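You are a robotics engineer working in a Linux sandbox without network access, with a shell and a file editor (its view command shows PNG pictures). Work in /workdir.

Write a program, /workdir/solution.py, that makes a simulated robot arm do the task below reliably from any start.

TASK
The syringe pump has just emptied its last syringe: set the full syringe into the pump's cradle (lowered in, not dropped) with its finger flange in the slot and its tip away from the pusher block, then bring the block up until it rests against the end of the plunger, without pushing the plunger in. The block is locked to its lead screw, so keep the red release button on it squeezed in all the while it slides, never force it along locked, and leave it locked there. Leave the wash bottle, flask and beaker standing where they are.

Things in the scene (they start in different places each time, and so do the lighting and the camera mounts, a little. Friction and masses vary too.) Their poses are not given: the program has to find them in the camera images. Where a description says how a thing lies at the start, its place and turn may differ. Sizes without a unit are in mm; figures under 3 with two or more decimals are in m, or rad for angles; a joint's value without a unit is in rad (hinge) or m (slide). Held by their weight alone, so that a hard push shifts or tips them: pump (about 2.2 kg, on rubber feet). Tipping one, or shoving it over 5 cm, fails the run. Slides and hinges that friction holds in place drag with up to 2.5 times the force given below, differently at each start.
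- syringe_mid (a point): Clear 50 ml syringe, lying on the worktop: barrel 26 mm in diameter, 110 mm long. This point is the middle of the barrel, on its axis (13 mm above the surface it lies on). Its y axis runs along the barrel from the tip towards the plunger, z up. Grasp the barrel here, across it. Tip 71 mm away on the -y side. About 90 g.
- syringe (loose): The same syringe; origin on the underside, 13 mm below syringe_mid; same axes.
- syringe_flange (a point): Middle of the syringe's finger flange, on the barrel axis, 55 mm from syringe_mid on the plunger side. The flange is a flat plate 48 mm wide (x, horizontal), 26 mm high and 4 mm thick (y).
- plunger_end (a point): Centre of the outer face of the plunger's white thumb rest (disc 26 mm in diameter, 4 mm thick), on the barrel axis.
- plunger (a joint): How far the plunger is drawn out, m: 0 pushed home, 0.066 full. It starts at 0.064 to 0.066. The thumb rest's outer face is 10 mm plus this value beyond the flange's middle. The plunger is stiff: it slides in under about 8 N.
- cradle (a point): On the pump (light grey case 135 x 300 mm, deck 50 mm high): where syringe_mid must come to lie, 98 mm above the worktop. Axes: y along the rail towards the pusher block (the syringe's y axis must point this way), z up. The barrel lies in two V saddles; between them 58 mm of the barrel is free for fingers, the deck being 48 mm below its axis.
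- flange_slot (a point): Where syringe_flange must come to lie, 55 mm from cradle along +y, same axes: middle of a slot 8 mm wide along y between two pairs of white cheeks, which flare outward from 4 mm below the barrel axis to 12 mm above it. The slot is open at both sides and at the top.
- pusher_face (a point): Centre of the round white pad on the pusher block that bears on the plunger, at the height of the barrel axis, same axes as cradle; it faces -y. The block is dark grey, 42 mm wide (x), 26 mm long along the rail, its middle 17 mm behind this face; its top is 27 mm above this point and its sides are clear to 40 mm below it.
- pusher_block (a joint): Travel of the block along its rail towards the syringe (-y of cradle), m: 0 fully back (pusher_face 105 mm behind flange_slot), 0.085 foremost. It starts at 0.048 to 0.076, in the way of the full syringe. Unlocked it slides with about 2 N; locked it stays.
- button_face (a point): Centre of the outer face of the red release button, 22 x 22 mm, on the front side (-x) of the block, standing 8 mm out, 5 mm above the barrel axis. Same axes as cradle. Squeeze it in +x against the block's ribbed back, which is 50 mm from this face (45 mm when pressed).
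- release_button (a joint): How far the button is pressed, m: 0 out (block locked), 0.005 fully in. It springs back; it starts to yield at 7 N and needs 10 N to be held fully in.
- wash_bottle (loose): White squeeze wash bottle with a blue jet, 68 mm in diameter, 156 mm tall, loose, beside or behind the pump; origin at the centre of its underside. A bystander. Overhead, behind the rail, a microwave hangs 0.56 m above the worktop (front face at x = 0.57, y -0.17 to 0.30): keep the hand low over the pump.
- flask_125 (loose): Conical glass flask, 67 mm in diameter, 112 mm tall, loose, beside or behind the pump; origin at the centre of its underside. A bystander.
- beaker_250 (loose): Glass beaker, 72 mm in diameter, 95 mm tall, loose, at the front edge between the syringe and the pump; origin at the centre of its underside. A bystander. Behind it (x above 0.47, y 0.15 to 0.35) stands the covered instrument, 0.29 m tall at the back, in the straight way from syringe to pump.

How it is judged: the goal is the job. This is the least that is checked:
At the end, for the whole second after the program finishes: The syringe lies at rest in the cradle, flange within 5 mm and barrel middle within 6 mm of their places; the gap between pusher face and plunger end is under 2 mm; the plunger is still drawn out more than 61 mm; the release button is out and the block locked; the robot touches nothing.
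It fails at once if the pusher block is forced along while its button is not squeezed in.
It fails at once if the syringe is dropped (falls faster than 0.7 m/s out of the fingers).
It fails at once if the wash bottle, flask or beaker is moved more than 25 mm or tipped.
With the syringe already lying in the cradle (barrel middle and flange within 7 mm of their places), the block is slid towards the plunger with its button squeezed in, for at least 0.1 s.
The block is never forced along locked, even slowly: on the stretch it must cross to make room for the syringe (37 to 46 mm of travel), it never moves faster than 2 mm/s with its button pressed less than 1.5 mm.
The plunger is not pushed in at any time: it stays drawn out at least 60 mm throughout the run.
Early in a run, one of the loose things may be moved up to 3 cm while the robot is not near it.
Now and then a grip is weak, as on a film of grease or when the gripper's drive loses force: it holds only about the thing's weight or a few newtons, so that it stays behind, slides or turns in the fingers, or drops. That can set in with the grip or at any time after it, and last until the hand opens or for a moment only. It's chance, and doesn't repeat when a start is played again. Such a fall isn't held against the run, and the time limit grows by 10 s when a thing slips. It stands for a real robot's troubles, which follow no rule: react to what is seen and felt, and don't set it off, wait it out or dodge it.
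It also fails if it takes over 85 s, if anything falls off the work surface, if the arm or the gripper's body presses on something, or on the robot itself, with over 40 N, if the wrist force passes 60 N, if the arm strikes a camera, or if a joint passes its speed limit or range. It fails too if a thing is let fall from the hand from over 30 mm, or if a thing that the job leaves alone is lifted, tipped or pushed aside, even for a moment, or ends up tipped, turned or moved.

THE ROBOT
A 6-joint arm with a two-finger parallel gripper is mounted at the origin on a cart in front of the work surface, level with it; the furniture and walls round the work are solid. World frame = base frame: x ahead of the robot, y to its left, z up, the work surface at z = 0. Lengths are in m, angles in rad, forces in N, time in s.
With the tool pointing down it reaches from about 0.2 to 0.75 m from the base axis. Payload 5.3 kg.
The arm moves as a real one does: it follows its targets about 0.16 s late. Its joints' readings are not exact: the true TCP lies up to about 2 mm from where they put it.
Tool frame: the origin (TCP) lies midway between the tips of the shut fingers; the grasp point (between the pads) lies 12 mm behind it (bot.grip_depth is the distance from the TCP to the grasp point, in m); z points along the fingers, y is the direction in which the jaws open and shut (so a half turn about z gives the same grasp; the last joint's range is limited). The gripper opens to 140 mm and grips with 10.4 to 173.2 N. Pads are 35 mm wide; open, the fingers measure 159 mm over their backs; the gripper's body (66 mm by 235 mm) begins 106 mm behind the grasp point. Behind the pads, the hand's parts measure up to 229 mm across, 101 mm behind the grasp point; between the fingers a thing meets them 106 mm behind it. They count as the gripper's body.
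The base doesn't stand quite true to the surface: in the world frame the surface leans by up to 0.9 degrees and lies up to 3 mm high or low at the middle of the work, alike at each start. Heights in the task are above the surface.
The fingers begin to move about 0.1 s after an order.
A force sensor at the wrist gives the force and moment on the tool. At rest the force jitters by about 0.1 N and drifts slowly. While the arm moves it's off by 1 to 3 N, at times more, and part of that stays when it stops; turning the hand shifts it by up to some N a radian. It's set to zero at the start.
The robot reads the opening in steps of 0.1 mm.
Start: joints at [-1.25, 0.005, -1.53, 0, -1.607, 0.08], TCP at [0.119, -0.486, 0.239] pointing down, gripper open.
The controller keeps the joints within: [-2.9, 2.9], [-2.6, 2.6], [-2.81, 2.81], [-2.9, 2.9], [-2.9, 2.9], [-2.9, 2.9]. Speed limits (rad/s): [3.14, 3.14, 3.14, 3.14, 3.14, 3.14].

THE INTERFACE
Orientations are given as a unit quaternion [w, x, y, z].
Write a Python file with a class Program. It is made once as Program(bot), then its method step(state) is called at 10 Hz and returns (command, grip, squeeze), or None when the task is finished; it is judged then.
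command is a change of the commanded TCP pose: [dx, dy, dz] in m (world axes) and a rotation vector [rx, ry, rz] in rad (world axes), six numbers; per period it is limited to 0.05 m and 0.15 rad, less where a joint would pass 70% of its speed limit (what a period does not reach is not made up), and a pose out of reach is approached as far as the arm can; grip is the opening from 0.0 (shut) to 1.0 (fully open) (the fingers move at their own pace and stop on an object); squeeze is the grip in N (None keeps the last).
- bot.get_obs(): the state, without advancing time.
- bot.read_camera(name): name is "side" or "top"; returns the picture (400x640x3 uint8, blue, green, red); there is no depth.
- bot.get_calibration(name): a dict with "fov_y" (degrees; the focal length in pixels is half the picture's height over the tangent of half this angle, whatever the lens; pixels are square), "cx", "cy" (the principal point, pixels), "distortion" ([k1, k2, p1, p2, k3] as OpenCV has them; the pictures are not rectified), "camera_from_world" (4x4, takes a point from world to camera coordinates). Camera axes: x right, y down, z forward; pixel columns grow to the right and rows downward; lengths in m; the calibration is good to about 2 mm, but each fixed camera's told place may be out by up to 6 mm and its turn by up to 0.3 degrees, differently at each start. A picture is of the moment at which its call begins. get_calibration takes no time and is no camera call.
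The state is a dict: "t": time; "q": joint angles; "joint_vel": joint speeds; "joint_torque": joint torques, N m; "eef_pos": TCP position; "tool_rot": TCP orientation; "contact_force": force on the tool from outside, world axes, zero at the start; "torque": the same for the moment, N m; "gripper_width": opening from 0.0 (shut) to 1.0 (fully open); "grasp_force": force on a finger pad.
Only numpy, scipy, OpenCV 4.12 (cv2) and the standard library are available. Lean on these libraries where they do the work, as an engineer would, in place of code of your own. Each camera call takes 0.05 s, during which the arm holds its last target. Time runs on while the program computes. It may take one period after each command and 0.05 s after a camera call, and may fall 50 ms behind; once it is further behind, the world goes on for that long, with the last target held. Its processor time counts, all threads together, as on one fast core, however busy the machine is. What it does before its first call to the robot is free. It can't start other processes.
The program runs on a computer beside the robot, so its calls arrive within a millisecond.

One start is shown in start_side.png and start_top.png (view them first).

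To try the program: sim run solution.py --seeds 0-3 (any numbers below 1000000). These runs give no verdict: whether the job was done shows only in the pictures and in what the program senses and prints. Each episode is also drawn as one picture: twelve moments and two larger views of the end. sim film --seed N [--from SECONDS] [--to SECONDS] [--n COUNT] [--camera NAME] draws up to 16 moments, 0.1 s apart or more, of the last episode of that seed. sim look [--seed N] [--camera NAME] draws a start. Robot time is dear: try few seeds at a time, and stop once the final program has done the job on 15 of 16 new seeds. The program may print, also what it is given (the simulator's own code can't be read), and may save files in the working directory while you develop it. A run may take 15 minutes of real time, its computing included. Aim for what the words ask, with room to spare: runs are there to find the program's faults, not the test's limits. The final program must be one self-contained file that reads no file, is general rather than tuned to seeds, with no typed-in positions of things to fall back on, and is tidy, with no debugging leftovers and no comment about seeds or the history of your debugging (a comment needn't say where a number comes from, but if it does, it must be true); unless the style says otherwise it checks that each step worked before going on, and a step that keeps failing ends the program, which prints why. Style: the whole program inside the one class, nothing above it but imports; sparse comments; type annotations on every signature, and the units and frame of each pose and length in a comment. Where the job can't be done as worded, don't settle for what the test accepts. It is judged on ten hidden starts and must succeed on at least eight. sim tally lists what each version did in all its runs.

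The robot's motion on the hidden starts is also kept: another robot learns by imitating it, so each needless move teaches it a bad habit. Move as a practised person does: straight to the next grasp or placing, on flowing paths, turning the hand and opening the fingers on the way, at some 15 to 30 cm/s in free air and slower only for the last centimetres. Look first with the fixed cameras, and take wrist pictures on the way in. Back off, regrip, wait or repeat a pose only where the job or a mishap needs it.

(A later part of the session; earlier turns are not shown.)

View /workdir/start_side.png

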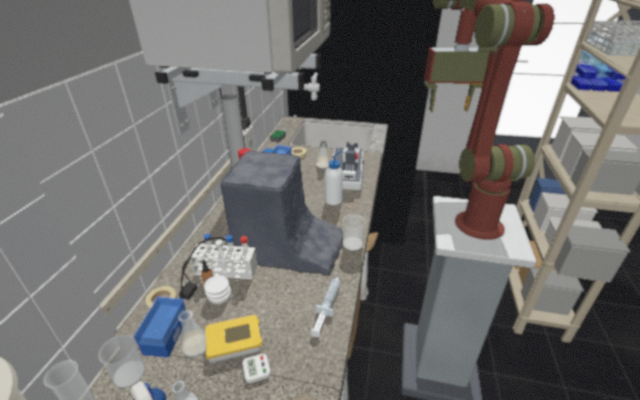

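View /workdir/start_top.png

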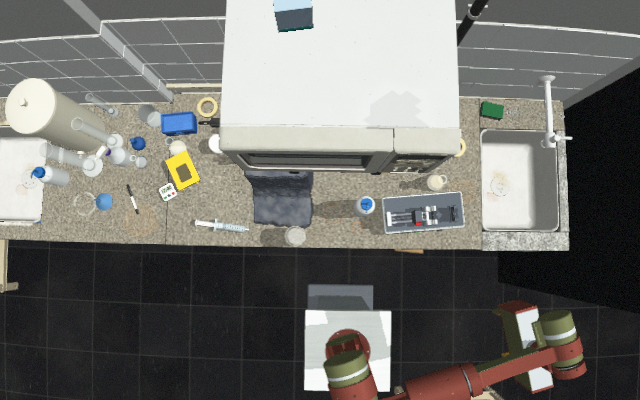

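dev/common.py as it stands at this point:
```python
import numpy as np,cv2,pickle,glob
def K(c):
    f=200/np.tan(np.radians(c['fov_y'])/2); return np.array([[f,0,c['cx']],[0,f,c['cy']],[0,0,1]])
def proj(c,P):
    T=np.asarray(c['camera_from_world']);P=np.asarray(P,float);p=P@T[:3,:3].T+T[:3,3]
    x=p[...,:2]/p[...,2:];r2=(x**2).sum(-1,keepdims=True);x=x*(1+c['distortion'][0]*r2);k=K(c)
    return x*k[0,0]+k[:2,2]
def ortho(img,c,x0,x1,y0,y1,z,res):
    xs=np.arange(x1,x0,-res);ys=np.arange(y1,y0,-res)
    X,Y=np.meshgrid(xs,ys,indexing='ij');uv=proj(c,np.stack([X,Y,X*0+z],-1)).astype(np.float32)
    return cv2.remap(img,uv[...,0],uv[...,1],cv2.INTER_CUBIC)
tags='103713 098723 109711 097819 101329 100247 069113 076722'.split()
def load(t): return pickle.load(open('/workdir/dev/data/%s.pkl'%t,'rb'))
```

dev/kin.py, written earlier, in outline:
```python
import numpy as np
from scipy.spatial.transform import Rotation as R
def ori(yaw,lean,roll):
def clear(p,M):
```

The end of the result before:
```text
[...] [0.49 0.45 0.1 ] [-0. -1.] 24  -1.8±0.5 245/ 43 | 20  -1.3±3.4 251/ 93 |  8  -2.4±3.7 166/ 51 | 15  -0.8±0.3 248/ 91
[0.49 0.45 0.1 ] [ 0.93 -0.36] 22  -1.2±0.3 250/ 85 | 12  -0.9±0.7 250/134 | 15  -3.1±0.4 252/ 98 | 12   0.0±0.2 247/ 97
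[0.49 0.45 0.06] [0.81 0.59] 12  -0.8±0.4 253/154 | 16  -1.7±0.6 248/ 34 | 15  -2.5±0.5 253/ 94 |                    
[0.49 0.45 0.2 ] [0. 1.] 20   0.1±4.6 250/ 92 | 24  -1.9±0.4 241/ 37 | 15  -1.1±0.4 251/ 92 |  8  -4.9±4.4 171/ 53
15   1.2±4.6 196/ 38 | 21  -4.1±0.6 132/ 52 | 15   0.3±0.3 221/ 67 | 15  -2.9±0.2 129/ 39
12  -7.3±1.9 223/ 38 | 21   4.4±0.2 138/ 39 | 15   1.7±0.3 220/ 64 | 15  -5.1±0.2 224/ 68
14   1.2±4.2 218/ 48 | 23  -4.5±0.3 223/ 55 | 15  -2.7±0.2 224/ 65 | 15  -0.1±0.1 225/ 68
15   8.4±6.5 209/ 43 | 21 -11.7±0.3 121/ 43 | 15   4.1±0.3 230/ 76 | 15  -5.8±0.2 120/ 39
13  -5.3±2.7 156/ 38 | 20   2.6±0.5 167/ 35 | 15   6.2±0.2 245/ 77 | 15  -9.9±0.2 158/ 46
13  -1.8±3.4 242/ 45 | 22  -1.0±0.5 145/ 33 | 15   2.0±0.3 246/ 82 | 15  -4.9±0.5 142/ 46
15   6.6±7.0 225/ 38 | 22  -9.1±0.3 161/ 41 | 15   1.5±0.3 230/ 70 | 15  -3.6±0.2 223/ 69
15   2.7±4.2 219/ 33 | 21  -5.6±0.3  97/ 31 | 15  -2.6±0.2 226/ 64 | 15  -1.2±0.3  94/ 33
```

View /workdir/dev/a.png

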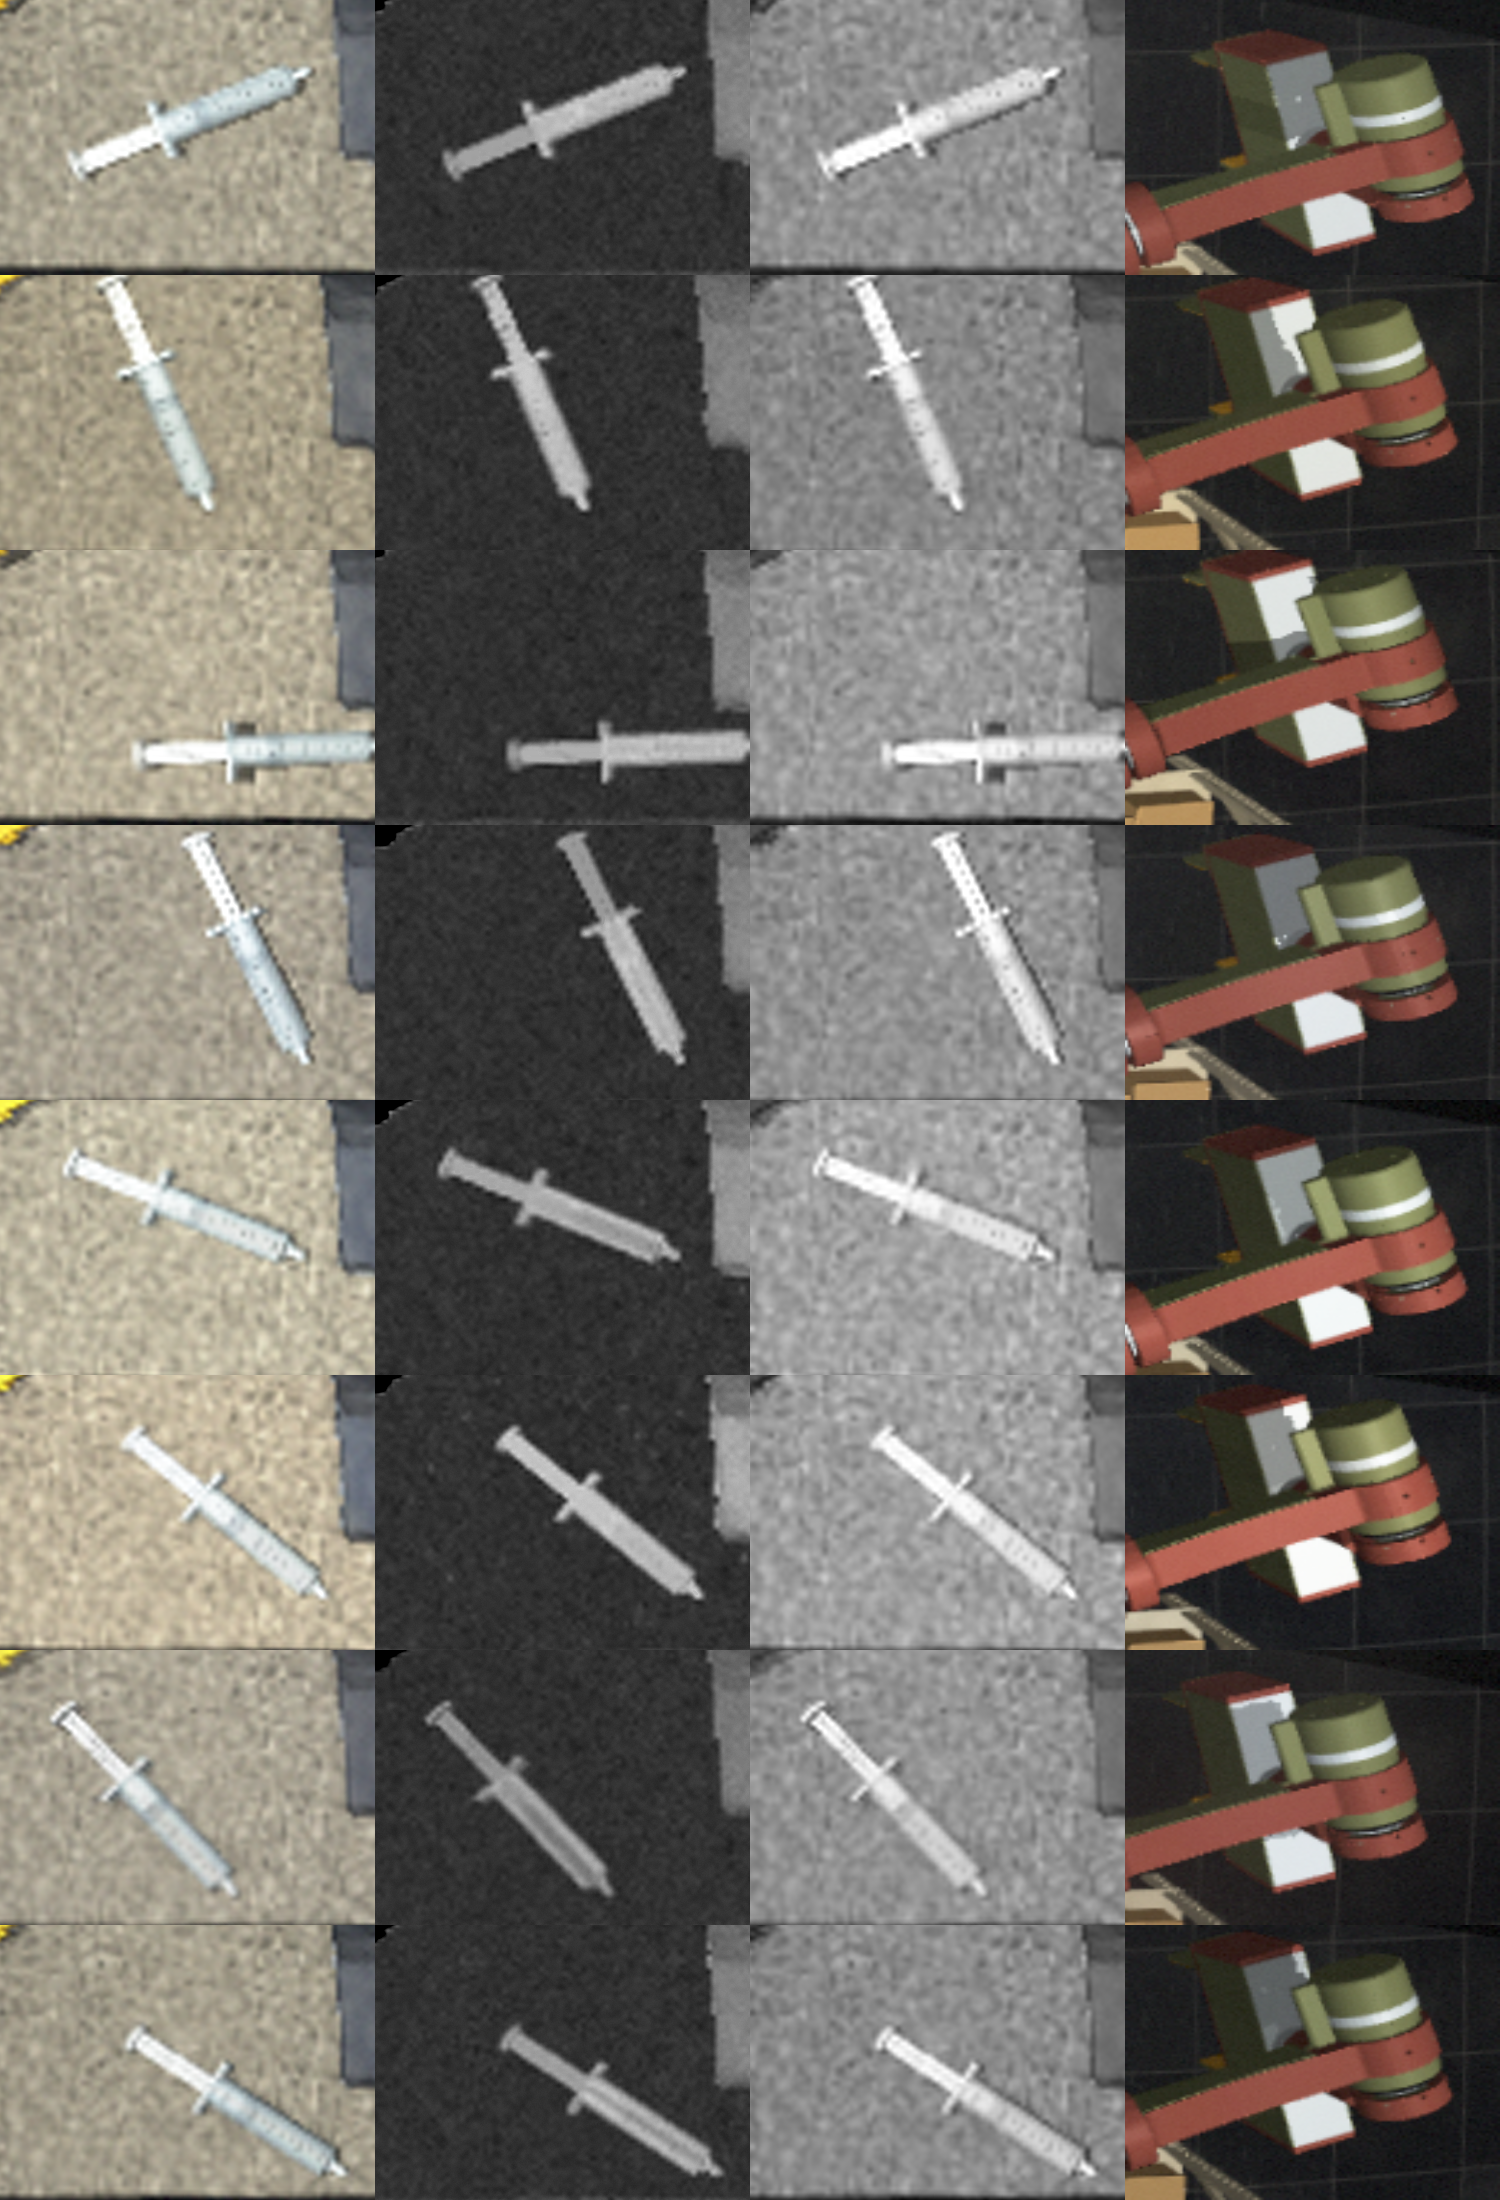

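```bash
cd /workdir; cat > solution.py <<'E'
from collections import deque
from typing import Any, Iterator

import cv2
import numpy as np
from scipy import ndimage, optimize, special
from scipy.spatial.transform import Rotation


class Program:
    """Draws the pusher block back, lays the syringe in the cradle, brings the block up.

    Lengths are in m, angles in rad, forces in N; the frame is the world's unless said otherwise.
    A place is [x, y, yaw] of a thing. A hand pose is [x, y, z, yaw, tilt_x, tilt_y] of the TCP:
    pointing down with the jaws along x, turned by yaw, then tilted by that rotation vector.
    """

    # Pump frame (m): origin under the middle of the case, axes as the cradle's.
    DECK_Z = 0.050
    DECK_HALF = (0.061, 0.143)
    RAIL_X = -0.015
    AXIS_Z = 0.098
    CRADLE_Y = -0.070
    BUTTON_Z = 0.103
    BLOCK_CLEAR_Y = 0.091  # middle of the block, leaving room for the syringe
    BLOCK_HOME_Y = 0.075  # middle of the block, resting on the plunger
    # Syringe frame (m), parts seen from above: half width, from y, to y.
    SYRINGE_PARTS = ((0.013, -0.055, 0.055), (0.024, 0.053, 0.057), (0.009, 0.057, 0.126),
                     (0.013, 0.126, 0.130), (0.004, -0.071, -0.055))
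    RADIUS = 0.013
    # Tool frame (m): half sizes of the white back of the hand, and its z.
    BACK_HALF = (0.0317, 0.1105)
    BACK_Z = -0.236
    WRIST_LENGTH = 0.43
    PAD_HALF = 0.0175
    STROKE = 0.140
    # World frame (m).
    WORKTOP_Z = 0.001
    SEARCH = (0.37, 0.72, -0.58, 0.74)  # x and y range of the worktop within reach
    LANE_X, LANE_Z = 0.445, 0.22  # in front of the microwave, above the bystanders
    WRIST_MAX_Y = -0.335  # keeps the wrist motor beside the microwave

    PERIOD = 0.1  # s
    FAST, NEAR = 0.28, 0.12  # m/s
    TURN_RATE = 1.2  # rad/s
    YIELD = 0.00004  # m per N and period
    TRIES = 4

    def __init__(self, bot: Any) -> None:
        self.bot = bot
        self.state: dict = {}
        self.sent = np.zeros(6)  # hand pose last commanded
        self.trail: deque = deque(maxlen=4)  # hand poses whose mean is commanded
        self.opening = self.STROKE  # m
        self.squeeze = 22.0  # N
        self.calibration: dict = {}
        self.camera_error = np.zeros(6)  # camera frame: rotation vector (rad), shift (m)
        self.camera_cov = np.diag([0.0025] * 3 + [0.0035] * 3) ** 2
        self.pump = np.zeros(3)  # place
        self.pump_picture = np.zeros(0)
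        self.script = self._job()

    def step(self, state: dict) -> tuple[list[float], float, float] | None:
        self.state = state
        try:
            next(self.script)
        except StopIteration:
            return None
        except RuntimeError as reason:
            print(f"Stopped at {state['t']:.1f} s: {reason}")
            return None
        pose = np.mean(self.trail, axis=0)
        turn = self._rotation(pose) * self._rotation(self.sent).inv()
        command = [*(pose[:3] - self.sent[:3]), *turn.as_rotvec()]
        self.sent = pose
        return command, self.opening / self.STROKE, self.squeeze

    # ---- The job ----

    def _job(self) -> Iterator[None]:
        self.calibration = self.bot.get_calibration("top")
        jaws = self._tool_rotation().apply([0, -1, 0])
        self.sent = np.r_[self.state["eef_pos"], np.arctan2(jaws[1], jaws[0]), 0, 0]
        self._hold(self.sent)
        picture = self._look()
        self._find_pump(picture)
        block_y = self._find_block(picture)
        yield from self._clear_block(block_y)
        yield from self._load_syringe()
        yield from self._bring_block_up()
        print(f"Done at {self.state['t']:.1f} s.")

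    def _clear_block(self, block_y: float) -> Iterator[None]:
        self.opening = 0.076
        yield from self._go(self._block_pose(block_y, 0.075), self.FAST, short=0.2)
        picture = self._look()
        self._find_pump(picture)
        block_y = self._find_block(picture)
        for _ in range(self.TRIES):
            if (yield from self._grip_block(block_y)):
                yield from self._slide(self.BLOCK_CLEAR_Y - block_y, 0.06)
                yield from self._wait(3)
            yield from self._open(0.068)
            block_y = self._find_block(self._look())
            if block_y > self.BLOCK_CLEAR_Y - 0.006:
                yield from self._go(self._block_pose(block_y, 0.085), 0.2)
                return
        raise RuntimeError("the block will not slide back")

    def _load_syringe(self) -> Iterator[None]:
        syringe = self._find_syringe(self.pump_picture)
        lean = self._lean(self.CRADLE_Y)
        flip = np.pi * (np.arctan2(syringe[1], syringe[0]) + np.pi / 2 - syringe[2] > 2.6)
        depth = self.RADIUS - 0.004 - self.PAD_HALF * np.sin(lean)

        def grasp(place: np.ndarray, z: float) -> np.ndarray:
            return self._pose(place, 0, depth * np.tan(lean), z - depth, lean, flip)

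        lie = self.WORKTOP_Z + self.RADIUS
        self.opening = 0.052
        here = self.trail[-1]
        yield from self._go(np.r_[self.LANE_X, here[1] + 0.03, self.LANE_Z, here[3:]], self.FAST)
        above = np.r_[self.LANE_X, 0.27, self.LANE_Z, grasp(syringe, 0)[3:]]
        yield from self._go(above, self.FAST, short=0.2)
        picture = self._look()
        syringe = self._find_syringe(picture, syringe)
        yield from self._go(above, self.FAST)
        yield from self._go(grasp(syringe, lie + 0.11), self.FAST)
        self.pump_picture = self._look()
        syringe = self._fit_syringe(picture, syringe)[0]
        yield from self._go(grasp(syringe, lie + 0.02), 0.18)
        yield from self._go(grasp(syringe, lie), 0.07)
        yield from self._wait(5)
        self.opening = 0.0
        yield from self._wait(4)
        self._look()
        yield from self._go(grasp(syringe, lie + 0.13), 0.22)
        self._find_pump(self.pump_picture)
        seat = grasp(self._cradle(), self.WORKTOP_Z + self.AXIS_Z)
        here = self.trail[-1]
        yield from self._go(np.r_[self.LANE_X, 0.26, self.LANE_Z, 0.7 * here[3:] + 0.3 * seat[3:]], self.FAST)
        self._look()
        lane_end = np.r_[self.LANE_X, seat[1] + 0.04, self.LANE_Z, seat[3:]]
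        yield from self._go(lane_end, self.FAST, short=0.15)
        self._look()
        yield from self._go(lane_end, self.FAST)
        yield from self._go(seat + [0, 0, 0.06, 0, 0, 0], 0.2)
        self._look()
        self._fit_deck()
        seat = grasp(self._cradle(), self.WORKTOP_Z + self.AXIS_Z)
        yield from self._go(seat + [0, 0, 0.028, 0, 0, 0], 0.08)
        yield from self._wait(3)
        yield from self._lower(seat[2])
        yield from self._open(0.062)
        yield from self._go(seat + [0, 0, 0.06, 0, 0, 0], 0.18)

    def _lower(self, seat_z: float) -> Iterator[None]:
        zero = self._force()
        for _ in range(50):
            force = self._force() - zero
            height = self.state["eef_pos"][2] - seat_z
            if force[2] > 2.5 and height < 0.004:
                pose = self.sent.copy()
                pose[2] = self.state["eef_pos"][2] - 0.0002
                self._hold(pose)
                yield
                return
            speed = np.clip((self.sent[2] - seat_z) * 2.0, 0.008, 0.03)
            move = self._give(force * [1, 1, 0])
            move[2] = -speed * self.PERIOD * np.clip(1 - (force[2] - 2) / 5, -1, 1)
            self._hold(self.sent + move)
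            yield
        raise RuntimeError("the syringe does not seat")

    def _bring_block_up(self) -> Iterator[None]:
        block_y = self._find_block(self.pump_picture)
        self.opening = 0.072
        if not (yield from self._grip_block(block_y)):
            raise RuntimeError("button")
        yield from self._slide(self.BLOCK_HOME_Y + 0.006 - block_y, 0.02)
        yield from self._slide(-0.013, 0.003, feel=True)
        yield from self._wait(2)
        yield from self._open(0.068)
        block_y = self._find_block(self._look())
        yield from self._go(self._block_pose(block_y, 0.06), 0.15)
        yield from self._wait(5)
        self._look()

    def _grip_block(self, block_y: float) -> Iterator[None]:
        if self.sent[2] > 0.125:
            yield from self._go(self._block_pose(block_y, 0.07), self.FAST)
            self._look()
            self._fit_deck()
        yield from self._go(self._block_pose(block_y, 0), self.NEAR)
        self.opening = 0.062
        yield from self._wait(5)
        across = self._pump_axes()[0]
        zero = self._force()
        for opening in [*np.arange(0.054, 0.0435, -0.0015), 0.04, 0.03, 0.0, 0.0, 0.0]:
            self.opening = opening
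            self._hold(self.sent + self._give(across * (across @ (self._force() - zero))))
            yield
        self.zero = zero
        return self._button_in()

    def _button_in(self) -> bool:
        return 0.0432 < self._width() < 0.0462 and self.state["grasp_force"] > 11

    def _slide(self, distance: float, speed: float, feel: bool = False) -> Iterator[None]:
        across, along = self._pump_axes()
        periods = int(np.ceil(abs(distance) / speed / self.PERIOD))
        drag = []
        for _ in range(periods):
            force = self._force() - self.zero
            drag.append(-np.sign(distance) * (force @ along))
            touched = feel and len(drag) > 3 and drag[-1] > np.median(drag[2:]) + 2
            if touched or drag[-1] > 12 or not self._button_in():
                self._hold(np.r_[self.state["eef_pos"], self.sent[3:]])
                yield
                return
            move = self._give(across * (across @ force))
            move[:3] += along * distance / periods
            self._hold(self.sent + move)
            yield

    # ---- Poses ----

    def _lean(self, y: float) -> float:
        """Lean (rad) towards the pump's -y that clears the microwave with the TCP at pump y (m)."""
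        excess = self._to_world(self.pump, np.array([self.RAIL_X, y, 0]))[1] - self.WRIST_MAX_Y
        return float(np.arcsin(np.clip(excess / self.WRIST_LENGTH, 0, 0.64)))

    def _pose(self, place: np.ndarray, x: float, y: float, z: float, lean: float,
              flip: float) -> np.ndarray:
        """Hand pose at x, y, z (m, the thing's frame), leaning to its -y and turned by flip."""
        yaw = place[2]
        return np.r_[self._to_world(place, np.array([x, y, z])), yaw + flip,
                     lean * np.cos(yaw), lean * np.sin(yaw)]

    def _block_pose(self, block_y: float, height: float) -> np.ndarray:
        """Hand pose height (m) above the grip on the block whose middle is at pump y (m)."""
        lean = self._lean(self.BLOCK_CLEAR_Y)
        flip = np.pi * round((self.sent[3] - self.pump[2]) / np.pi)
        y = block_y + 0.002 + self.bot.grip_depth * np.sin(lean)
        z = self.WORKTOP_Z + self.BUTTON_Z - self.bot.grip_depth * np.cos(lean)
        return self._pose(self.pump, self.RAIL_X - 0.0035, y, z + height, lean, flip)

    def _cradle(self) -> np.ndarray:
        """Place of the cradle."""
        middle = self._to_world(self.pump, np.array([self.RAIL_X, self.CRADLE_Y, 0]))
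        return np.r_[middle[:2], self.pump[2]]

    def _pump_axes(self) -> np.ndarray:
        """World directions across and along the rail."""
        return Rotation.from_euler("z", self.pump[2]).as_matrix().T[:2]

    @staticmethod
    def _to_world(place: np.ndarray, points: np.ndarray) -> np.ndarray:
        """Points (..., 3; m) from a thing's frame to the world's."""
        return points @ Rotation.from_euler("z", place[2]).as_matrix().T + [place[0], place[1], 0]

    @staticmethod
    def _rotation(pose: np.ndarray) -> Rotation:
        turn = Rotation.from_euler("xz", [np.pi, pose[3] - np.pi / 2])
        return Rotation.from_rotvec([pose[4], pose[5], 0]) * turn

    # ---- Moving and feeling ----

    def _tool_rotation(self) -> Rotation:
        return Rotation.from_quat(self.state["tool_rot"], scalar_first=True)

    def _force(self) -> np.ndarray:
        return np.array(self.state["contact_force"])

    def _width(self) -> float:
        return self.state["gripper_width"] * self.STROKE

    def _give(self, force: np.ndarray) -> np.ndarray:
        """Change of hand pose that gives way to a force (N)."""
        felt = force - np.clip(force, -0.7, 0.7)
        return np.r_[np.clip(self.YIELD * felt, -0.001, 0.001), 0, 0, 0]

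    def _hold(self, pose: np.ndarray) -> None:
        """Command a hand pose without smoothing."""
        self.trail.extend([pose] * self.trail.maxlen)

    def _go(self, goal: np.ndarray, speed: float, short: float = 0.0) -> Iterator[None]:
        """Head for a hand pose, until short (m) from it; the next move blends in."""
        start = self.trail[-1]
        change = goal - start
        length = np.linalg.norm(change[:3])
        duration = max(length / speed, np.linalg.norm(change[3:]) / self.TURN_RATE)
        periods = max(1, round(duration / self.PERIOD))
        for done in np.arange(1, periods + 1) / periods:
            if np.linalg.norm(self._force()) > 25:
                raise RuntimeError("the hand ran into something")
            self.trail.append(start + change * done)
            yield
            if (1 - done) * length < short:
                return

    def _wait(self, periods: int) -> Iterator[None]:
        for _ in range(periods):
            self.trail.append(self.trail[-1])
            yield

    def _open(self, opening: float) -> Iterator[None]:
        self.opening = opening
        for _ in range(15):
            yield from self._wait(1)
            if self._width() > opening - 0.012:
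                return
        raise RuntimeError("the gripper does not open")

    # ---- Seeing ----

    def _project(self, points: np.ndarray, error: np.ndarray | None = None) -> np.ndarray:
        """Top camera pixels of world points (..., 3; m)."""
        error = self.camera_error if error is None else error
        lens = self.calibration
        matrix = np.asarray(lens["camera_from_world"])
        seen = points @ matrix[:3, :3].T + matrix[:3, 3]
        seen = seen @ Rotation.from_rotvec(error[:3]).as_matrix().T + error[3:]
        ray = seen[..., :2] / seen[..., 2:]
        k1, k2, _, _, k3 = lens["distortion"]
        r2 = np.sum(ray ** 2, axis=-1, keepdims=True)
        focal = 200 / np.tan(np.radians(lens["fov_y"]) / 2)
        return ray * (1 + r2 * (k1 + r2 * (k2 + r2 * k3))) * focal + [lens["cx"], lens["cy"]]

    def _sample(self, picture: np.ndarray, points: np.ndarray) -> np.ndarray:
        """The picture's values at a sheet of world points (rows, columns, 3; m)."""
        pixels = self._project(points).astype(np.float32)
        return cv2.remap(picture, pixels, None, cv2.INTER_LINEAR, borderMode=cv2.BORDER_REPLICATE)

    @staticmethod
    def _sheet(xs: np.ndarray, ys: np.ndarray, z: float) -> np.ndarray:
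        return np.stack(np.broadcast_arrays(xs[:, None], ys[None, :], z), axis=-1)

    def _look(self) -> np.ndarray:
        """Take a top picture and correct the camera's pose by where it shows the hand."""
        self.state = self.bot.get_obs()
        picture = self.bot.read_camera("top").astype(np.float32)
        self.camera_cov[3:5, 3:5] += np.eye(2) * 0.0004 ** 2
        axes = self._tool_rotation().as_matrix().T
        centre = self.state["eef_pos"] + self.BACK_Z * axes[2]
        spans = (np.r_[-0.1:-0.04:0.005, 0.045:0.101:0.005], np.r_[-0.021:0.022:0.003])
        for normal, side, half, span in zip(axes, axes[1::-1], self.BACK_HALF, spans):
            shifts = []
            for sign in (1, -1):
                edge = centre + sign * half * normal + span[:, None] * side
                shift, inner, outer = self._edges(picture, edge, sign * normal, 0.020)
                white = np.abs(inner[:, 2] - inner[:, 0]) < 0.14 * inner[:, 0]
                shifts.extend(sign * shift[white & (inner[:, 0] - outer[:, 0] > 35)])
            shifts = np.array(shifts)
            agree = np.abs(shifts[:, None] - shifts) < 0.0008
            if len(shifts) and agree.sum(axis=1).max() >= 12:
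                self._correct_camera(centre, normal, side, shifts[agree[agree.sum(axis=1).argmax()]].mean())
        return picture

    def _correct_camera(self, point: np.ndarray, normal: np.ndarray, side: np.ndarray,
                        shift: float) -> None:
        """Kalman update: a world point (m) was seen shift (m) along normal from where expected."""
        tiny = 1e-5
        pixel = self._project(point)
        by_move = self._project(point + tiny * np.array([normal, side])) - pixel
        by_error = [self._project(point, self.camera_error + e) - pixel for e in tiny * np.eye(6)]
        slope = np.linalg.solve(by_move.T, np.transpose(by_error))[0]
        variance = slope @ self.camera_cov @ slope + 0.0007 ** 2
        if shift ** 2 < 12 * variance:
            gain = self.camera_cov @ slope / variance
            self.camera_error = self.camera_error + gain * shift
            self.camera_cov = self.camera_cov - np.outer(gain, gain) * variance

    def _edges(self, picture: np.ndarray, points: np.ndarray, normal: np.ndarray,
               reach: float) -> tuple[np.ndarray, np.ndarray, np.ndarray]:
        """From each world point (m), the distance (m) along normal to the steepest fall in blue,
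        and the colours before and after it."""
        offsets = np.arange(-reach, reach, 0.0005)
        colours = self._sample(picture, points[:, None] + offsets[:, None] * normal)
        fall = -ndimage.gaussian_filter1d(colours[..., 0], 2, axis=1, order=1)
        window = fall[:, 8:-8].argmax(axis=1)[:, None] + np.arange(17)
        rows = np.arange(len(points))
        fall = fall[rows[:, None], window]
        weight = np.clip(fall - 0.4 * fall[:, 8:9], 1e-6, None)
        return (np.average(offsets[window], weights=weight, axis=1),
                colours[rows, window[:, 0]], colours[rows, window[:, -1]])

    def _best_match(self, view: np.ndarray, templates: dict, grid: np.ndarray) -> np.ndarray:
        """Place at which one of the templates, keyed by yaw, fits a view of the grid best."""
        best, place = -np.inf, np.zeros(3)
        for yaw, template in templates.items():
            scores = cv2.filter2D(view, -1, template.astype(np.float32), borderType=cv2.BORDER_CONSTANT)
            _, score, _, (column, row) = cv2.minMaxLoc(scores)
            if score > best:
                best, place = score, np.r_[grid[row, column, :2], yaw]
        return place

    def _search_grid(self, pitch: float, z: float) -> np.ndarray:
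        x0, x1, y0, y1 = self.SEARCH
        return self._sheet(np.arange(x0, x1, pitch), np.arange(y0, y1, pitch), z)

    def _find_pump(self, picture: np.ndarray) -> None:
        """Find the pump by the bright rim round its deck."""
        self.pump_picture = picture
        if self.pump.any() and self._fit_deck():
            return
        grid = self._search_grid(0.004, self.DECK_Z)
        grey = self._sample(picture, grid).mean(axis=2)
        span = np.arange(-44, 45) * 0.004
        templates = {}
        for yaw in np.radians(np.arange(-30, 31, 2.5)):
            local = self._to_world(np.array([0, 0, -yaw]), self._sheet(span, span, 0))
            outside = (np.abs(local[..., :2]) - self.DECK_HALF).max(axis=2) - 0.004
            templates[yaw] = np.exp(-(outside / 0.004) ** 2)
        self.pump = self._best_match(np.clip(grey - cv2.medianBlur(grey, 5), 0, 40), templates, grid)
        if not self._fit_deck():
            raise RuntimeError("the pump is not to be seen")

    def _fit_deck(self) -> bool:
        """Refine the pump's place on the edges of its deck."""
        place = self.pump.copy()
        dark = -self.pump_picture
        for _ in range(2):
            rows, shifts = [], []
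            for nx, ny in ((1, 0), (-1, 0), (0, 1), (0, -1)):
                half, length = self.DECK_HALF if nx else self.DECK_HALF[::-1]
                span = np.arange(0.008 - length, length - 0.007, 0.004)
                edge = np.c_[nx * half - ny * span, ny * half + nx * span, 0 * span + self.DECK_Z + self.WORKTOP_Z]
                normal = self._to_world(np.array([0, 0, place[2]]), np.array([nx, ny, 0]))
                shifts.extend(self._edges(dark, self._to_world(place, edge), normal, 0.011)[0])
                rows.extend([nx, ny, -s, abs(nx), abs(ny)] for s in span)
            rows, shifts = np.array(rows), np.array(shifts)
            fit = optimize.least_squares(lambda p: rows @ p - shifts, np.zeros(5), lambda p: rows.copy(),
                                         loss="cauchy", f_scale=0.001)
            place = np.r_[self._to_world(place, np.r_[fit.x[:2], 0])[:2], place[2] + fit.x[2]]
        good = np.mean(np.abs(fit.fun) < 0.002) > 0.7 and np.abs(fit.x[3:]).max() < 0.002
        if good:
            self.pump = place
        return good

    def _find_block(self, picture: np.ndarray) -> float:
        """Pump y (m) of the block's middle, by its red button."""
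        ys = np.arange(0.0, 0.125, 0.001)
        strip = self._sheet(self.RAIL_X - np.arange(0.016, 0.034, 0.001), ys, self.BUTTON_Z + 0.009)
        colours = self._sample(picture, self._to_world(self.pump, strip))
        red = np.clip(colours[..., 2] - colours[..., 1], 0, None).max(axis=0)
        if red.max() < 40:
            raise RuntimeError("the release button is not to be seen")
        return float(ys[red > 0.5 * red.max()].mean())

    def _blueness(self, picture: np.ndarray) -> np.ndarray:
        """Blue in excess of the worktop's tint, which cancels its speckle and shadows."""
        colours = self._sample(picture, self._search_grid(0.01, 0))
        tint = np.percentile(colours[..., 0] / (colours[..., 2] + 1), 35)
        return (picture[..., 0] - tint * picture[..., 2]).astype(np.float32)

    def _syringe_parts(self, local: np.ndarray, blur: float, stretch: float) -> np.ndarray:
        """How much each part covers points (m, syringe frame); parallax adds stretch (m) to its ends."""
        half, start, end = np.transpose(self.SYRINGE_PARTS)
        x, y = np.abs(local[..., :1]), local[..., 1:2]
        return (special.expit((half - x) / blur)
                * (special.expit((y - start + stretch) / blur) - special.expit((y - end - stretch) / blur)))

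    def _find_syringe(self, picture: np.ndarray, guess: np.ndarray | None = None) -> np.ndarray:
        """Place of the syringe's middle on the worktop."""
        if guess is not None:
            place, match = self._fit_syringe(picture, guess)
            if match > 0.8:
                return place
        grid = self._search_grid(0.005, self.RADIUS)
        span = np.arange(-24, 25) * 0.005
        templates = {}
        for yaw in np.radians(np.arange(-90, 90, 6)):
            local = np.abs(self._to_world(np.array([0, 0, -yaw]), self._sheet(span, span, 0)))
            inside = (local[..., 0] < 0.009) & (local[..., 1] < 0.097)
            around = (np.abs(local[..., 0] - 0.025) < 0.008) & (local[..., 1] < 0.097)
            templates[yaw] = inside / inside.sum() - 1.5 * around / around.sum()
        view = np.clip(self._sample(self._blueness(picture), grid), 0, 40)
        centre = self._best_match(view, templates, grid)
        ends = [np.r_[self._to_world(centre, np.array([0, y, 0]))[:2], centre[2] + turn]
                for y, turn in ((-0.033, 0), (0.033, np.pi))]
        place, match = max((self._fit_syringe(picture, end) for end in ends), key=lambda fit: fit[1])
        if match < 0.7:
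            raise RuntimeError("the syringe is not to be seen")
        return place

    def _fit_syringe(self, picture: np.ndarray, guess: np.ndarray) -> tuple[np.ndarray, float]:
        """Refined place of the syringe, and the share of the picture's contrast that it explains."""
        blue = self._blueness(picture)
        eye = np.linalg.inv(self.calibration["camera_from_world"])[:3, 3]
        sight = (eye[:2] - guess[:2]) @ [-np.sin(guess[2]), np.cos(guess[2])] / eye[2]
        local = self._sheet(np.arange(-0.03, 0.031, 0.003), np.arange(-0.081, 0.145, 0.003),
                            self.WORKTOP_Z + self.RADIUS)
        place = guess
        for blur in (0.003, 0.0013):
            seen = self._sample(blue, self._to_world(place, local)).ravel()

            def misfit(shift: np.ndarray) -> np.ndarray:
                moved = self._to_world(np.array([0, 0, -shift[2]]), local.reshape(-1, 3) - [*shift[:2], 0])
                parts = self._syringe_parts(moved, blur, 0.7 * self.RADIUS * abs(sight))
                cover = parts.max(axis=1)
                basis = np.c_[cover, cover * special.expit((moved[:, 1] - 0.058) / blur), np.ones(len(cover))]
                return basis @ np.linalg.lstsq(basis, seen)[0] - seen

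            fit = optimize.least_squares(misfit, np.zeros(3), x_scale=[0.01, 0.01, 0.1], loss="soft_l1",
                                         f_scale=8, ftol=1e-3, max_nfev=8)
            place = np.r_[self._to_world(place, np.r_[fit.x[:2], 0])[:2], place[2] + fit.x[2]]
        place[2] = (place[2] + np.pi) % (2 * np.pi) - np.pi
        return place, float(1 - np.var(fit.fun) / np.var(seen))
E
cd dev; cat > t1.py <<'E'
from common import *
import sys,time;sys.path.insert(0,'..')
from solution import Program
np.set_printoptions(precision=4,suppress=True,linewidth=200)
class Bot:
    grip_depth=.0115
    def __init__(s,im,st):s.im=im;s.st=st
    def get_obs(s):return s.st
    def read_camera(s,n):return s.im
d0=load(tags[0])
items=[(t,load(t)['top'][0],load(t)['top_cal'],True) for t in tags]+[(s,cv2.imread('looks/w%d.png'%s),d0['top_cal'],False) for s in range(21,57)]
for t,im,c,real in items:
    p=Program(Bot(im,d0['st']));p.calibration=c;t0=time.time()
    pic=p._look() if real else im.astype(np.float32);t1=time.time()
    try:
        p._find_pump(pic);b=p._find_block(pic);t2=time.time();s=p._find_syringe(pic);t3=time.time();s2,m=p._fit_syringe(pic,s+[.004,-.003,.03])
        print(t,p.pump,'%.4f'%b,s,s2-s,'%.2f'%m,'t %.3f %.3f %.3f %.3f'%(t1-t0,t2-t1,t3-t2,time.time()-t3),p.camera_error*1e3 if real else '')
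    except RuntimeError as e: print(t,e)
E
OMP_NUM_THREADS=1 python3 t1.py
```

```text
103713 [ 0.5065 -0.2696 -0.0571] 0.0380 [0.5182 0.4534 0.3912] [-0.0001  0.0001 -0.    ] 0.97 t 0.004 0.076 0.095 0.016 [-0.4232  1.2219 -0.2095  1.5863  0.3907 -0.9137]
098723 [ 0.5677 -0.2327  0.2341] 0.0520 [ 0.4838  0.4871 -1.1625] [-0. -0.  0.] 0.96 t 0.002 0.066 0.096 0.020 [-1.6306 -1.076   1.1336 -1.7819  2.7272  0.0254]
109711 [ 0.4811 -0.2639 -0.0305] 0.0575 [0.4402 0.3946 0.0387] [0. 0. 0.] 0.95 t 0.002 0.067 0.099 0.021 [ 0.5007  1.1144 -0.5901  1.5977 -0.9709 -0.4717]
097819 [ 0.5301 -0.3244  0.1214] 0.0580 [ 0.4763  0.4283 -1.1145] [0. 0. 0.] 0.98 t 0.002 0.066 0.093 0.018 [-0.7992  3.7633 -0.8125  4.9592  0.5031 -2.5152]
101329 [ 0.4943 -0.2897  0.0431] 0.0535 [ 0.5109  0.4525 -0.3863] [-0. -0.  0.] 0.97 t 0.002 0.066 0.089 0.016 [-2.8556 -0.1322  1.4585 -0.7632  4.4445 -1.0773]
100247 [ 0.4813 -0.2546  0.2063] 0.0595 [ 0.4723  0.4265 -0.6864] [-0.0001 -0.0001 -0.0003] 0.97 t 0.002 0.065 0.093 0.015 [-1.1694  0.5387  0.396   0.51    1.6778 -0.7667]
069113 [ 0.4854 -0.2837  0.0583] 0.0330 [ 0.4585  0.5    -0.8123] [0.0001 0.0001 0.    ] 0.95 t 0.002 0.067 0.091 0.017 [-0.3891  2.7949 -0.7466  3.7812  0.0556 -1.7394]
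076722 [ 0.516  -0.2333  0.0141] 0.0515 [ 0.4392  0.4192 -0.5791] [ 0.      0.     -0.0002] 0.97 t 0.002 0.069 0.111 0.018 [ 0.4186  1.4642 -0.6692  2.0969 -0.9222 -0.697 ]
21 [ 0.5147 -0.3267  0.0729] 0.0560 [ 0.4518  0.4743 -0.2344] [ 0.      0.0001 -0.0001] 0.97 t 0.000 0.066 0.092 0.018 
22 [ 0.5289 -0.293   0.1372] 0.0480 [ 0.4732  0.4561 -0.2157] [ 0.     -0.      0.0002] 0.98 t 0.000 0.065 0.097 0.017 
23 [ 0.5421 -0.3491 -0.0279] 0.0440 [ 0.4425  0.321  -0.161 ] [-0.  0. -0.] 0.93 t 0.000 0.066 0.082 0.018 
24 [ 0.5402 -0.174   0.0795] 0.0490 [ 0.4365  0.4846 -0.4136] [0. 0. 0.] 0.96 t 0.000 0.065 0.094 0.016 
25 [ 0.4835 -0.3442  0.0454] 0.0615 [ 0.467   0.4665 -0.8828] [ 0.  0. -0.] 0.97 t 0.000 0.065 0.083 0.018 
26 [ 0.5226 -0.2879  0.1566] 0.0395 [ 0.4602  0.4174 -0.849 ] [-0. -0. -0.] 0.97 t 0.000 0.061 0.083 0.018 
27 [ 0.4649 -0.1751  0.037 ] 0.0360 [0.4755 0.4262 0.4041] [-0.      0.0001  0.0001] 0.91 t 0.000 0.063 0.093 0.020 
28 [ 0.5299 -0.2069 -0.0569] 0.0595 [ 0.4326  0.3659 -0.1325] [-0.      0.     -0.0001] 0.95 t 0.000 0.064 0.087 0.018 
29 [ 0.5188 -0.3147  0.0177] 0.0590 [ 0.4485  0.4054 -0.6603] [-0. -0. -0.] 0.96 t 0.000 0.060 0.083 0.015 
30 [ 0.5    -0.2398  0.004 ] 0.0520 [ 0.4901  0.4302 -0.6821] [-0. -0.  0.] 0.97 t 0.000 0.063 0.084 0.019 
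31 [ 0.4894 -0.2377  0.0853] 0.0405 [ 0.4466  0.4104 -0.8933] [0.0003 0.0002 0.0001] 0.97 t 0.000 0.061 0.093 0.015 
32 [ 0.5068 -0.3527  0.0375] 0.0420 [ 0.4571  0.4057 -0.4142] [-0.     -0.0001  0.    ] 0.94 t 0.000 0.062 0.087 0.018 
33 [ 0.4732 -0.2442  0.0109] 0.0455 [ 0.4406  0.433  -0.5058] [0. 0. 0.] 0.92 t 0.000 0.063 0.085 0.016 
34 [ 0.5426 -0.216   0.1371] 0.0475 [0.5363 0.4579 0.4394] [-0.      0.      0.0002] 0.97 t 0.000 0.063 0.083 0.016 
35 [ 0.5077 -0.1792  0.2289] 0.0585 [0.5425 0.4538 0.5305] [-0.  0. -0.] 0.96 t 0.000 0.063 0.091 0.017 
36 [ 0.4727 -0.2077  0.0588] 0.0420 [ 0.4854  0.446  -1.0801] [ 0.      0.     -0.0001] 0.96 t 0.000 0.065 0.089 0.013 
37 [ 0.5749 -0.2161  0.1542] 0.0525 [ 0.4783  0.4492 -0.8434] [0.0002 0.0002 0.0001] 0.96 t 0.000 0.061 0.086 0.014 
38 [ 0.5052 -0.1801  0.1321] 0.0355 [ 0.4376  0.3961 -0.5388] [-0. -0. -0.] 0.97 t 0.000 0.063 0.082 0.013 
39 [ 0.4608 -0.3132  0.027 ] 0.0460 [ 0.4852  0.429  -0.0398] [ 0. -0.  0.] 0.88 t 0.000 0.064 0.098 0.019 
40 the pump is not to be seen
41 [ 0.5202 -0.2052  0.1941] 0.0375 [ 0.5111  0.4454 -0.1094] [ 0.  0. -0.] 0.97 t 0.000 0.061 0.079 0.018 
42 [ 0.4938 -0.2437  0.1528] 0.0605 [ 0.4651  0.4946 -0.3171] [-0. -0.  0.] 0.97 t 0.000 0.063 0.083 0.015 
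43 [ 0.4887 -0.2813  0.1964] 0.0440 [ 0.435   0.4919 -0.4503] [0. 0. 0.] 0.97 t 0.000 0.062 0.083 0.017 
44 [ 0.5181 -0.2685  0.2364] 0.0565 [0.4436 0.3644 0.1486] [-0.      0.0001 -0.    ] 0.92 t 0.000 0.062 0.084 0.018 
45 [ 0.5043 -0.3314  0.1887] 0.0465 [0.4412 0.3555 0.1324] [-0.  0. -0.] 0.92 t 0.000 0.063 0.094 0.017 
46 [ 0.4749 -0.1817  0.1278] 0.0340 [0.4322 0.3552 0.1166] [-0.      0.0001  0.0001] 0.96 t 0.000 0.065 0.081 0.015 
47 [ 0.4911 -0.187  -0.0275] 0.0355 [ 0.447   0.4339 -0.5479] [ 0.      0.0001 -0.0001] 0.97 t 0.000 0.057 0.081 0.015 
48 [ 0.5367 -0.2203  0.1528] 0.0425 [ 0.4502  0.4043 -0.4514] [0.     0.     0.0001] 0.97 t 0.000 0.057 0.077 0.015 
49 [ 0.5531 -0.1626  0.1295] 0.0420 [ 0.4495  0.4736 -0.9834] [ 0.  0. -0.] 0.97 t 0.000 0.056 0.075 0.015 
50 [ 0.5042 -0.2159  0.2372] 0.0550 [ 0.4328  0.4257 -0.3971] [-0.0001 -0.0001 -0.    ] 0.97 t 0.000 0.057 0.076 0.013 
51 [ 0.4913 -0.301   0.0106] 0.0395 [ 0.4946  0.4701 -0.5612] [ 0.     -0.      0.0001] 0.97 t 0.000 0.058 0.073 0.014 
52 [ 0.5258 -0.2896  0.1261] 0.0540 [ 0.4301  0.4085 -0.1905] [0.     0.0002 0.    ] 0.97 t 0.000 0.056 0.079 0.015 
53 the pump is not to be seen
54 [ 0.4727 -0.2171  0.1173] 0.0580 [0.5213 0.4222 0.3868] [ 0.     -0.0001 -0.0003] 0.80 t 0.000 0.058 0.090 0.016 
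55 [ 0.548  -0.3056  0.0084] 0.0460 [ 0.4785  0.4836 -0.3883] [-0.  0. -0.] 0.97 t 0.000 0.058 0.078 0.015 
56 [ 0.5635 -0.2498  0.1607] 0.0460 [ 0.4476  0.4593 -0.6464] [0.0001 0.0001 0.0001] 0.98 t 0.000 0.057 0.072 0.014
```

```bash
cd /workdir; sed -i 's/ys, self.BUTTON_Z + 0.009)/ys, self.BUTTON_Z)/' solution.py; cd dev; sed 's/        good = np.mean/        print(place,np.mean(np.abs(fit.fun) < 0.002),fit.x[3:])\n        good = np.mean/' ../solution.py > sdbg.py; sed 's/from solution/from sdbg/' t1.py > t2.py; python3 t2.py | grep -v '^[0-9].*t 0' 
cat > wrap.txt <<'E'


import pickle as _pk, time as _tm
_Base = Program
class Program(_Base):
    def __init__(s, bot):
        s.log = []; s.pics = []; s.name = None
        outer = s
        class B:
            grip_depth = bot.grip_depth
            def get_obs(b): return bot.get_obs()
            def get_calibration(b, n): return bot.get_calibration(n)
            def read_camera(b, n):
                im = bot.read_camera(n); outer.pics.append((n, outer.state, im, outer.camera_error.copy())); return im
        super().__init__(B())
    def _where(s):
        g = s.script; n = []
        while g is not None and getattr(g, 'gi_frame', None) is not None:
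            n.append(g.gi_code.co_name); g = g.gi_yieldfrom
        return '/'.join(n[1:])
    def _save(s):
        if s.name is None:
            s.name = '%06d' % (abs(s.calibration['camera_from_world'][0][3]) * 1e6); print('tag', s.name)
        _pk.dump(dict(log=s.log, pics=s.pics, cal={c: s.bot.get_calibration(c) for c in ('top', 'side')}, pump=s.pump), open('/workdir/dev/logs/%s.pkl' % s.name, 'wb'))
    def step(s, st):
        t = _tm.process_time(); r = super().step(st)
        s.log.append(dict(st=st, sent=s.sent.copy(), op=s.opening, w=s._where(), pump=s.pump.copy(), cpu=_tm.process_time() - t))
        if r is None or len(s.log) % 40 == 0: s._save()
        return r
E
mkdir -p logs; cat > run.sh <<'E'
#!/bin/bash
cd /workdir; cat solution.py dev/wrap.txt $2 > dev/logged.py; sim run dev/logged.py --seeds $1
E
chmod +x run.sh
cat > show.py <<'E'
from common import *
import sys
from kin import clear,R
np.set_printoptions(precision=1,suppress=True,linewidth=220,floatmode='fixed',sign=' ')
D=pickle.load(open('logs/%s.pkl'%sys.argv[1],'rb'));a,b=(float(sys.argv[2]),float(sys.argv[3])) if len(sys.argv)>2 else (0,99)
for l in D['log']:
    st=l['st'];p=l['pump'];Z=R.from_euler('z',p[2]).as_matrix();loc=lambda v:(v-[p[0],p[1],0])@Z*1e3
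    if a<=st['t']<=b: print('%5.2f'%st['t'],loc(st['eef_pos']),loc(l['sent'][:3]),'F',st['contact_force']@Z,'w %.1f/%.1f g %.1f'%(st['gripper_width']*140,l['op']*1e3,st['grasp_force']),'c%d'%(1e3*clear(st['eef_pos'],R.from_quat(st['tool_rot'],scalar_first=True).as_matrix())),l['w'])
for n,st,im,e in D['pics']: print(n,'%.2f'%st['t'],e*1e3)
E
./run.sh 1
```

```text
[ 0.5065 -0.2696 -0.0571] 0.9736842105263158 [-0.0006 -0.0006]
[ 0.5677 -0.2327  0.2341] 0.9842105263157894 [-0.0002 -0.0007]
[ 0.4811 -0.2639 -0.0305] 0.8789473684210526 [-0.0005 -0.0014]
[ 0.5301 -0.3244  0.1214] 0.9578947368421052 [-0.0004 -0.0001]
[ 0.4943 -0.2897  0.0431] 0.9947368421052631 [-0.001  -0.0013]
[ 0.4813 -0.2546  0.2063] 0.9578947368421052 [-0.0009 -0.0007]
[ 0.4854 -0.2837  0.0583] 0.9526315789473684 [-0.0004 -0.0003]
[ 0.516  -0.2333  0.0141] 0.968421052631579 [-0.0003 -0.0009]
[ 0.5147 -0.3267  0.0729] 0.968421052631579 [-0.0009 -0.0003]
[ 0.5289 -0.293   0.1372] 0.9789473684210527 [-0.0011 -0.0001]
[ 0.5421 -0.3491 -0.0279] 0.9842105263157894 [-0.0008  0.0005]
[ 0.5402 -0.174   0.0795] 0.8578947368421053 [0.0003 0.0003]
[ 0.4835 -0.3442  0.0454] 0.8421052631578947 [-0.0012  0.0003]
[ 0.5226 -0.2879  0.1566] 0.9578947368421052 [-0.0004  0.0011]
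[ 0.4649 -0.1751  0.037 ] 0.868421052631579 [-0.0009 -0.001 ]
[ 0.5299 -0.2069 -0.0569] 0.8736842105263158 [-0.0005 -0.0015]
[ 0.5188 -0.3147  0.0177] 0.9526315789473684 [-0.0008  0.0001]
[ 0.5    -0.2398  0.004 ] 0.9473684210526315 [-0.0015  0.001 ]
[ 0.4894 -0.2377  0.0853] 0.8473684210526315 [-0.0016 -0.001 ]
[ 0.5068 -0.3527  0.0375] 0.9210526315789473 [-0.0008 -0.0001]
[ 0.4732 -0.2442  0.0109] 0.9789473684210527 [-0.0008  0.0017]
[ 0.5426 -0.216   0.1371] 0.9157894736842105 [-0.0004 -0.0002]
[ 0.5077 -0.1792  0.2289] 0.9894736842105263 [-0.0011 -0.0004]
[ 0.4727 -0.2077  0.0588] 0.9421052631578948 [-0.0007  0.0007]
[ 0.5749 -0.2161  0.1542] 0.9842105263157894 [-0.0006 -0.001 ]
[ 0.5052 -0.1801  0.1321] 0.968421052631579 [-0.0004  0.0014]
[ 0.4608 -0.3132  0.027 ] 0.9526315789473684 [-0.0003  0.0013]
[ 0.5015 -0.3104 -0.0451] 0.9842105263157894 [-0.0003  0.0025]
40 the pump is not to be seen
[ 0.5202 -0.2052  0.1941] 0.968421052631579 [-0.0002 -0.0003]
[ 0.4938 -0.2437  0.1528] 0.9421052631578948 [-0.0001  0.0014]
[ 0.4887 -0.2813  0.1964] 0.9473684210526315 [-0.001 -0.001]
[ 0.5181 -0.2685  0.2364] 0.9894736842105263 [-0.0004  0.0005]
[ 0.5043 -0.3314  0.1887] 0.9210526315789473 [-0.0007 -0.0002]
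[ 0.4749 -0.1817  0.1278] 0.9052631578947369 [-0.0008 -0.0004]
[ 0.4911 -0.187  -0.0275] 0.9526315789473684 [-0.0004 -0.0001]
[ 0.5367 -0.2203  0.1528] 0.9473684210526315 [-0.0007 -0.0008]
[ 0.5531 -0.1626  0.1295] 0.9210526315789473 [-0.0007 -0.0005]
[ 0.5042 -0.2159  0.2372] 0.968421052631579 [-0.0008 -0.0004]
[ 0.4913 -0.301   0.0106] 0.9947368421052631 [-0.0009 -0.0013]
[ 0.5258 -0.2896  0.1261] 1.0 [-0.0007 -0.0004]
[ 0.4977 -0.3429  0.222 ] 0.9736842105263158 [0.0003 0.0037]
53 the pump is not to be seen
[ 0.4727 -0.2171  0.1173] 0.9210526315789473 [-0.0011 -0.0009]
[ 0.548  -0.3056  0.0084] 0.8736842105263158 [-0.0009 -0.0015]
[ 0.5635 -0.2498  0.1607] 0.9789473684210527 [-0.0005 -0.0007]
seed 1: ran (28.57 s, 0.07 s of it while the program computed)
  peaks (forces smoothed over 0.04 s; joint_speed as a share of its limit): {'wrist_N': 34.88, 'joint_speed': 0.37}
  printed:
    tag 098723
    Done at 27.2 s.
seed 1 drawn, picture: /workdir/pics/film_10_1.png
1 run
```

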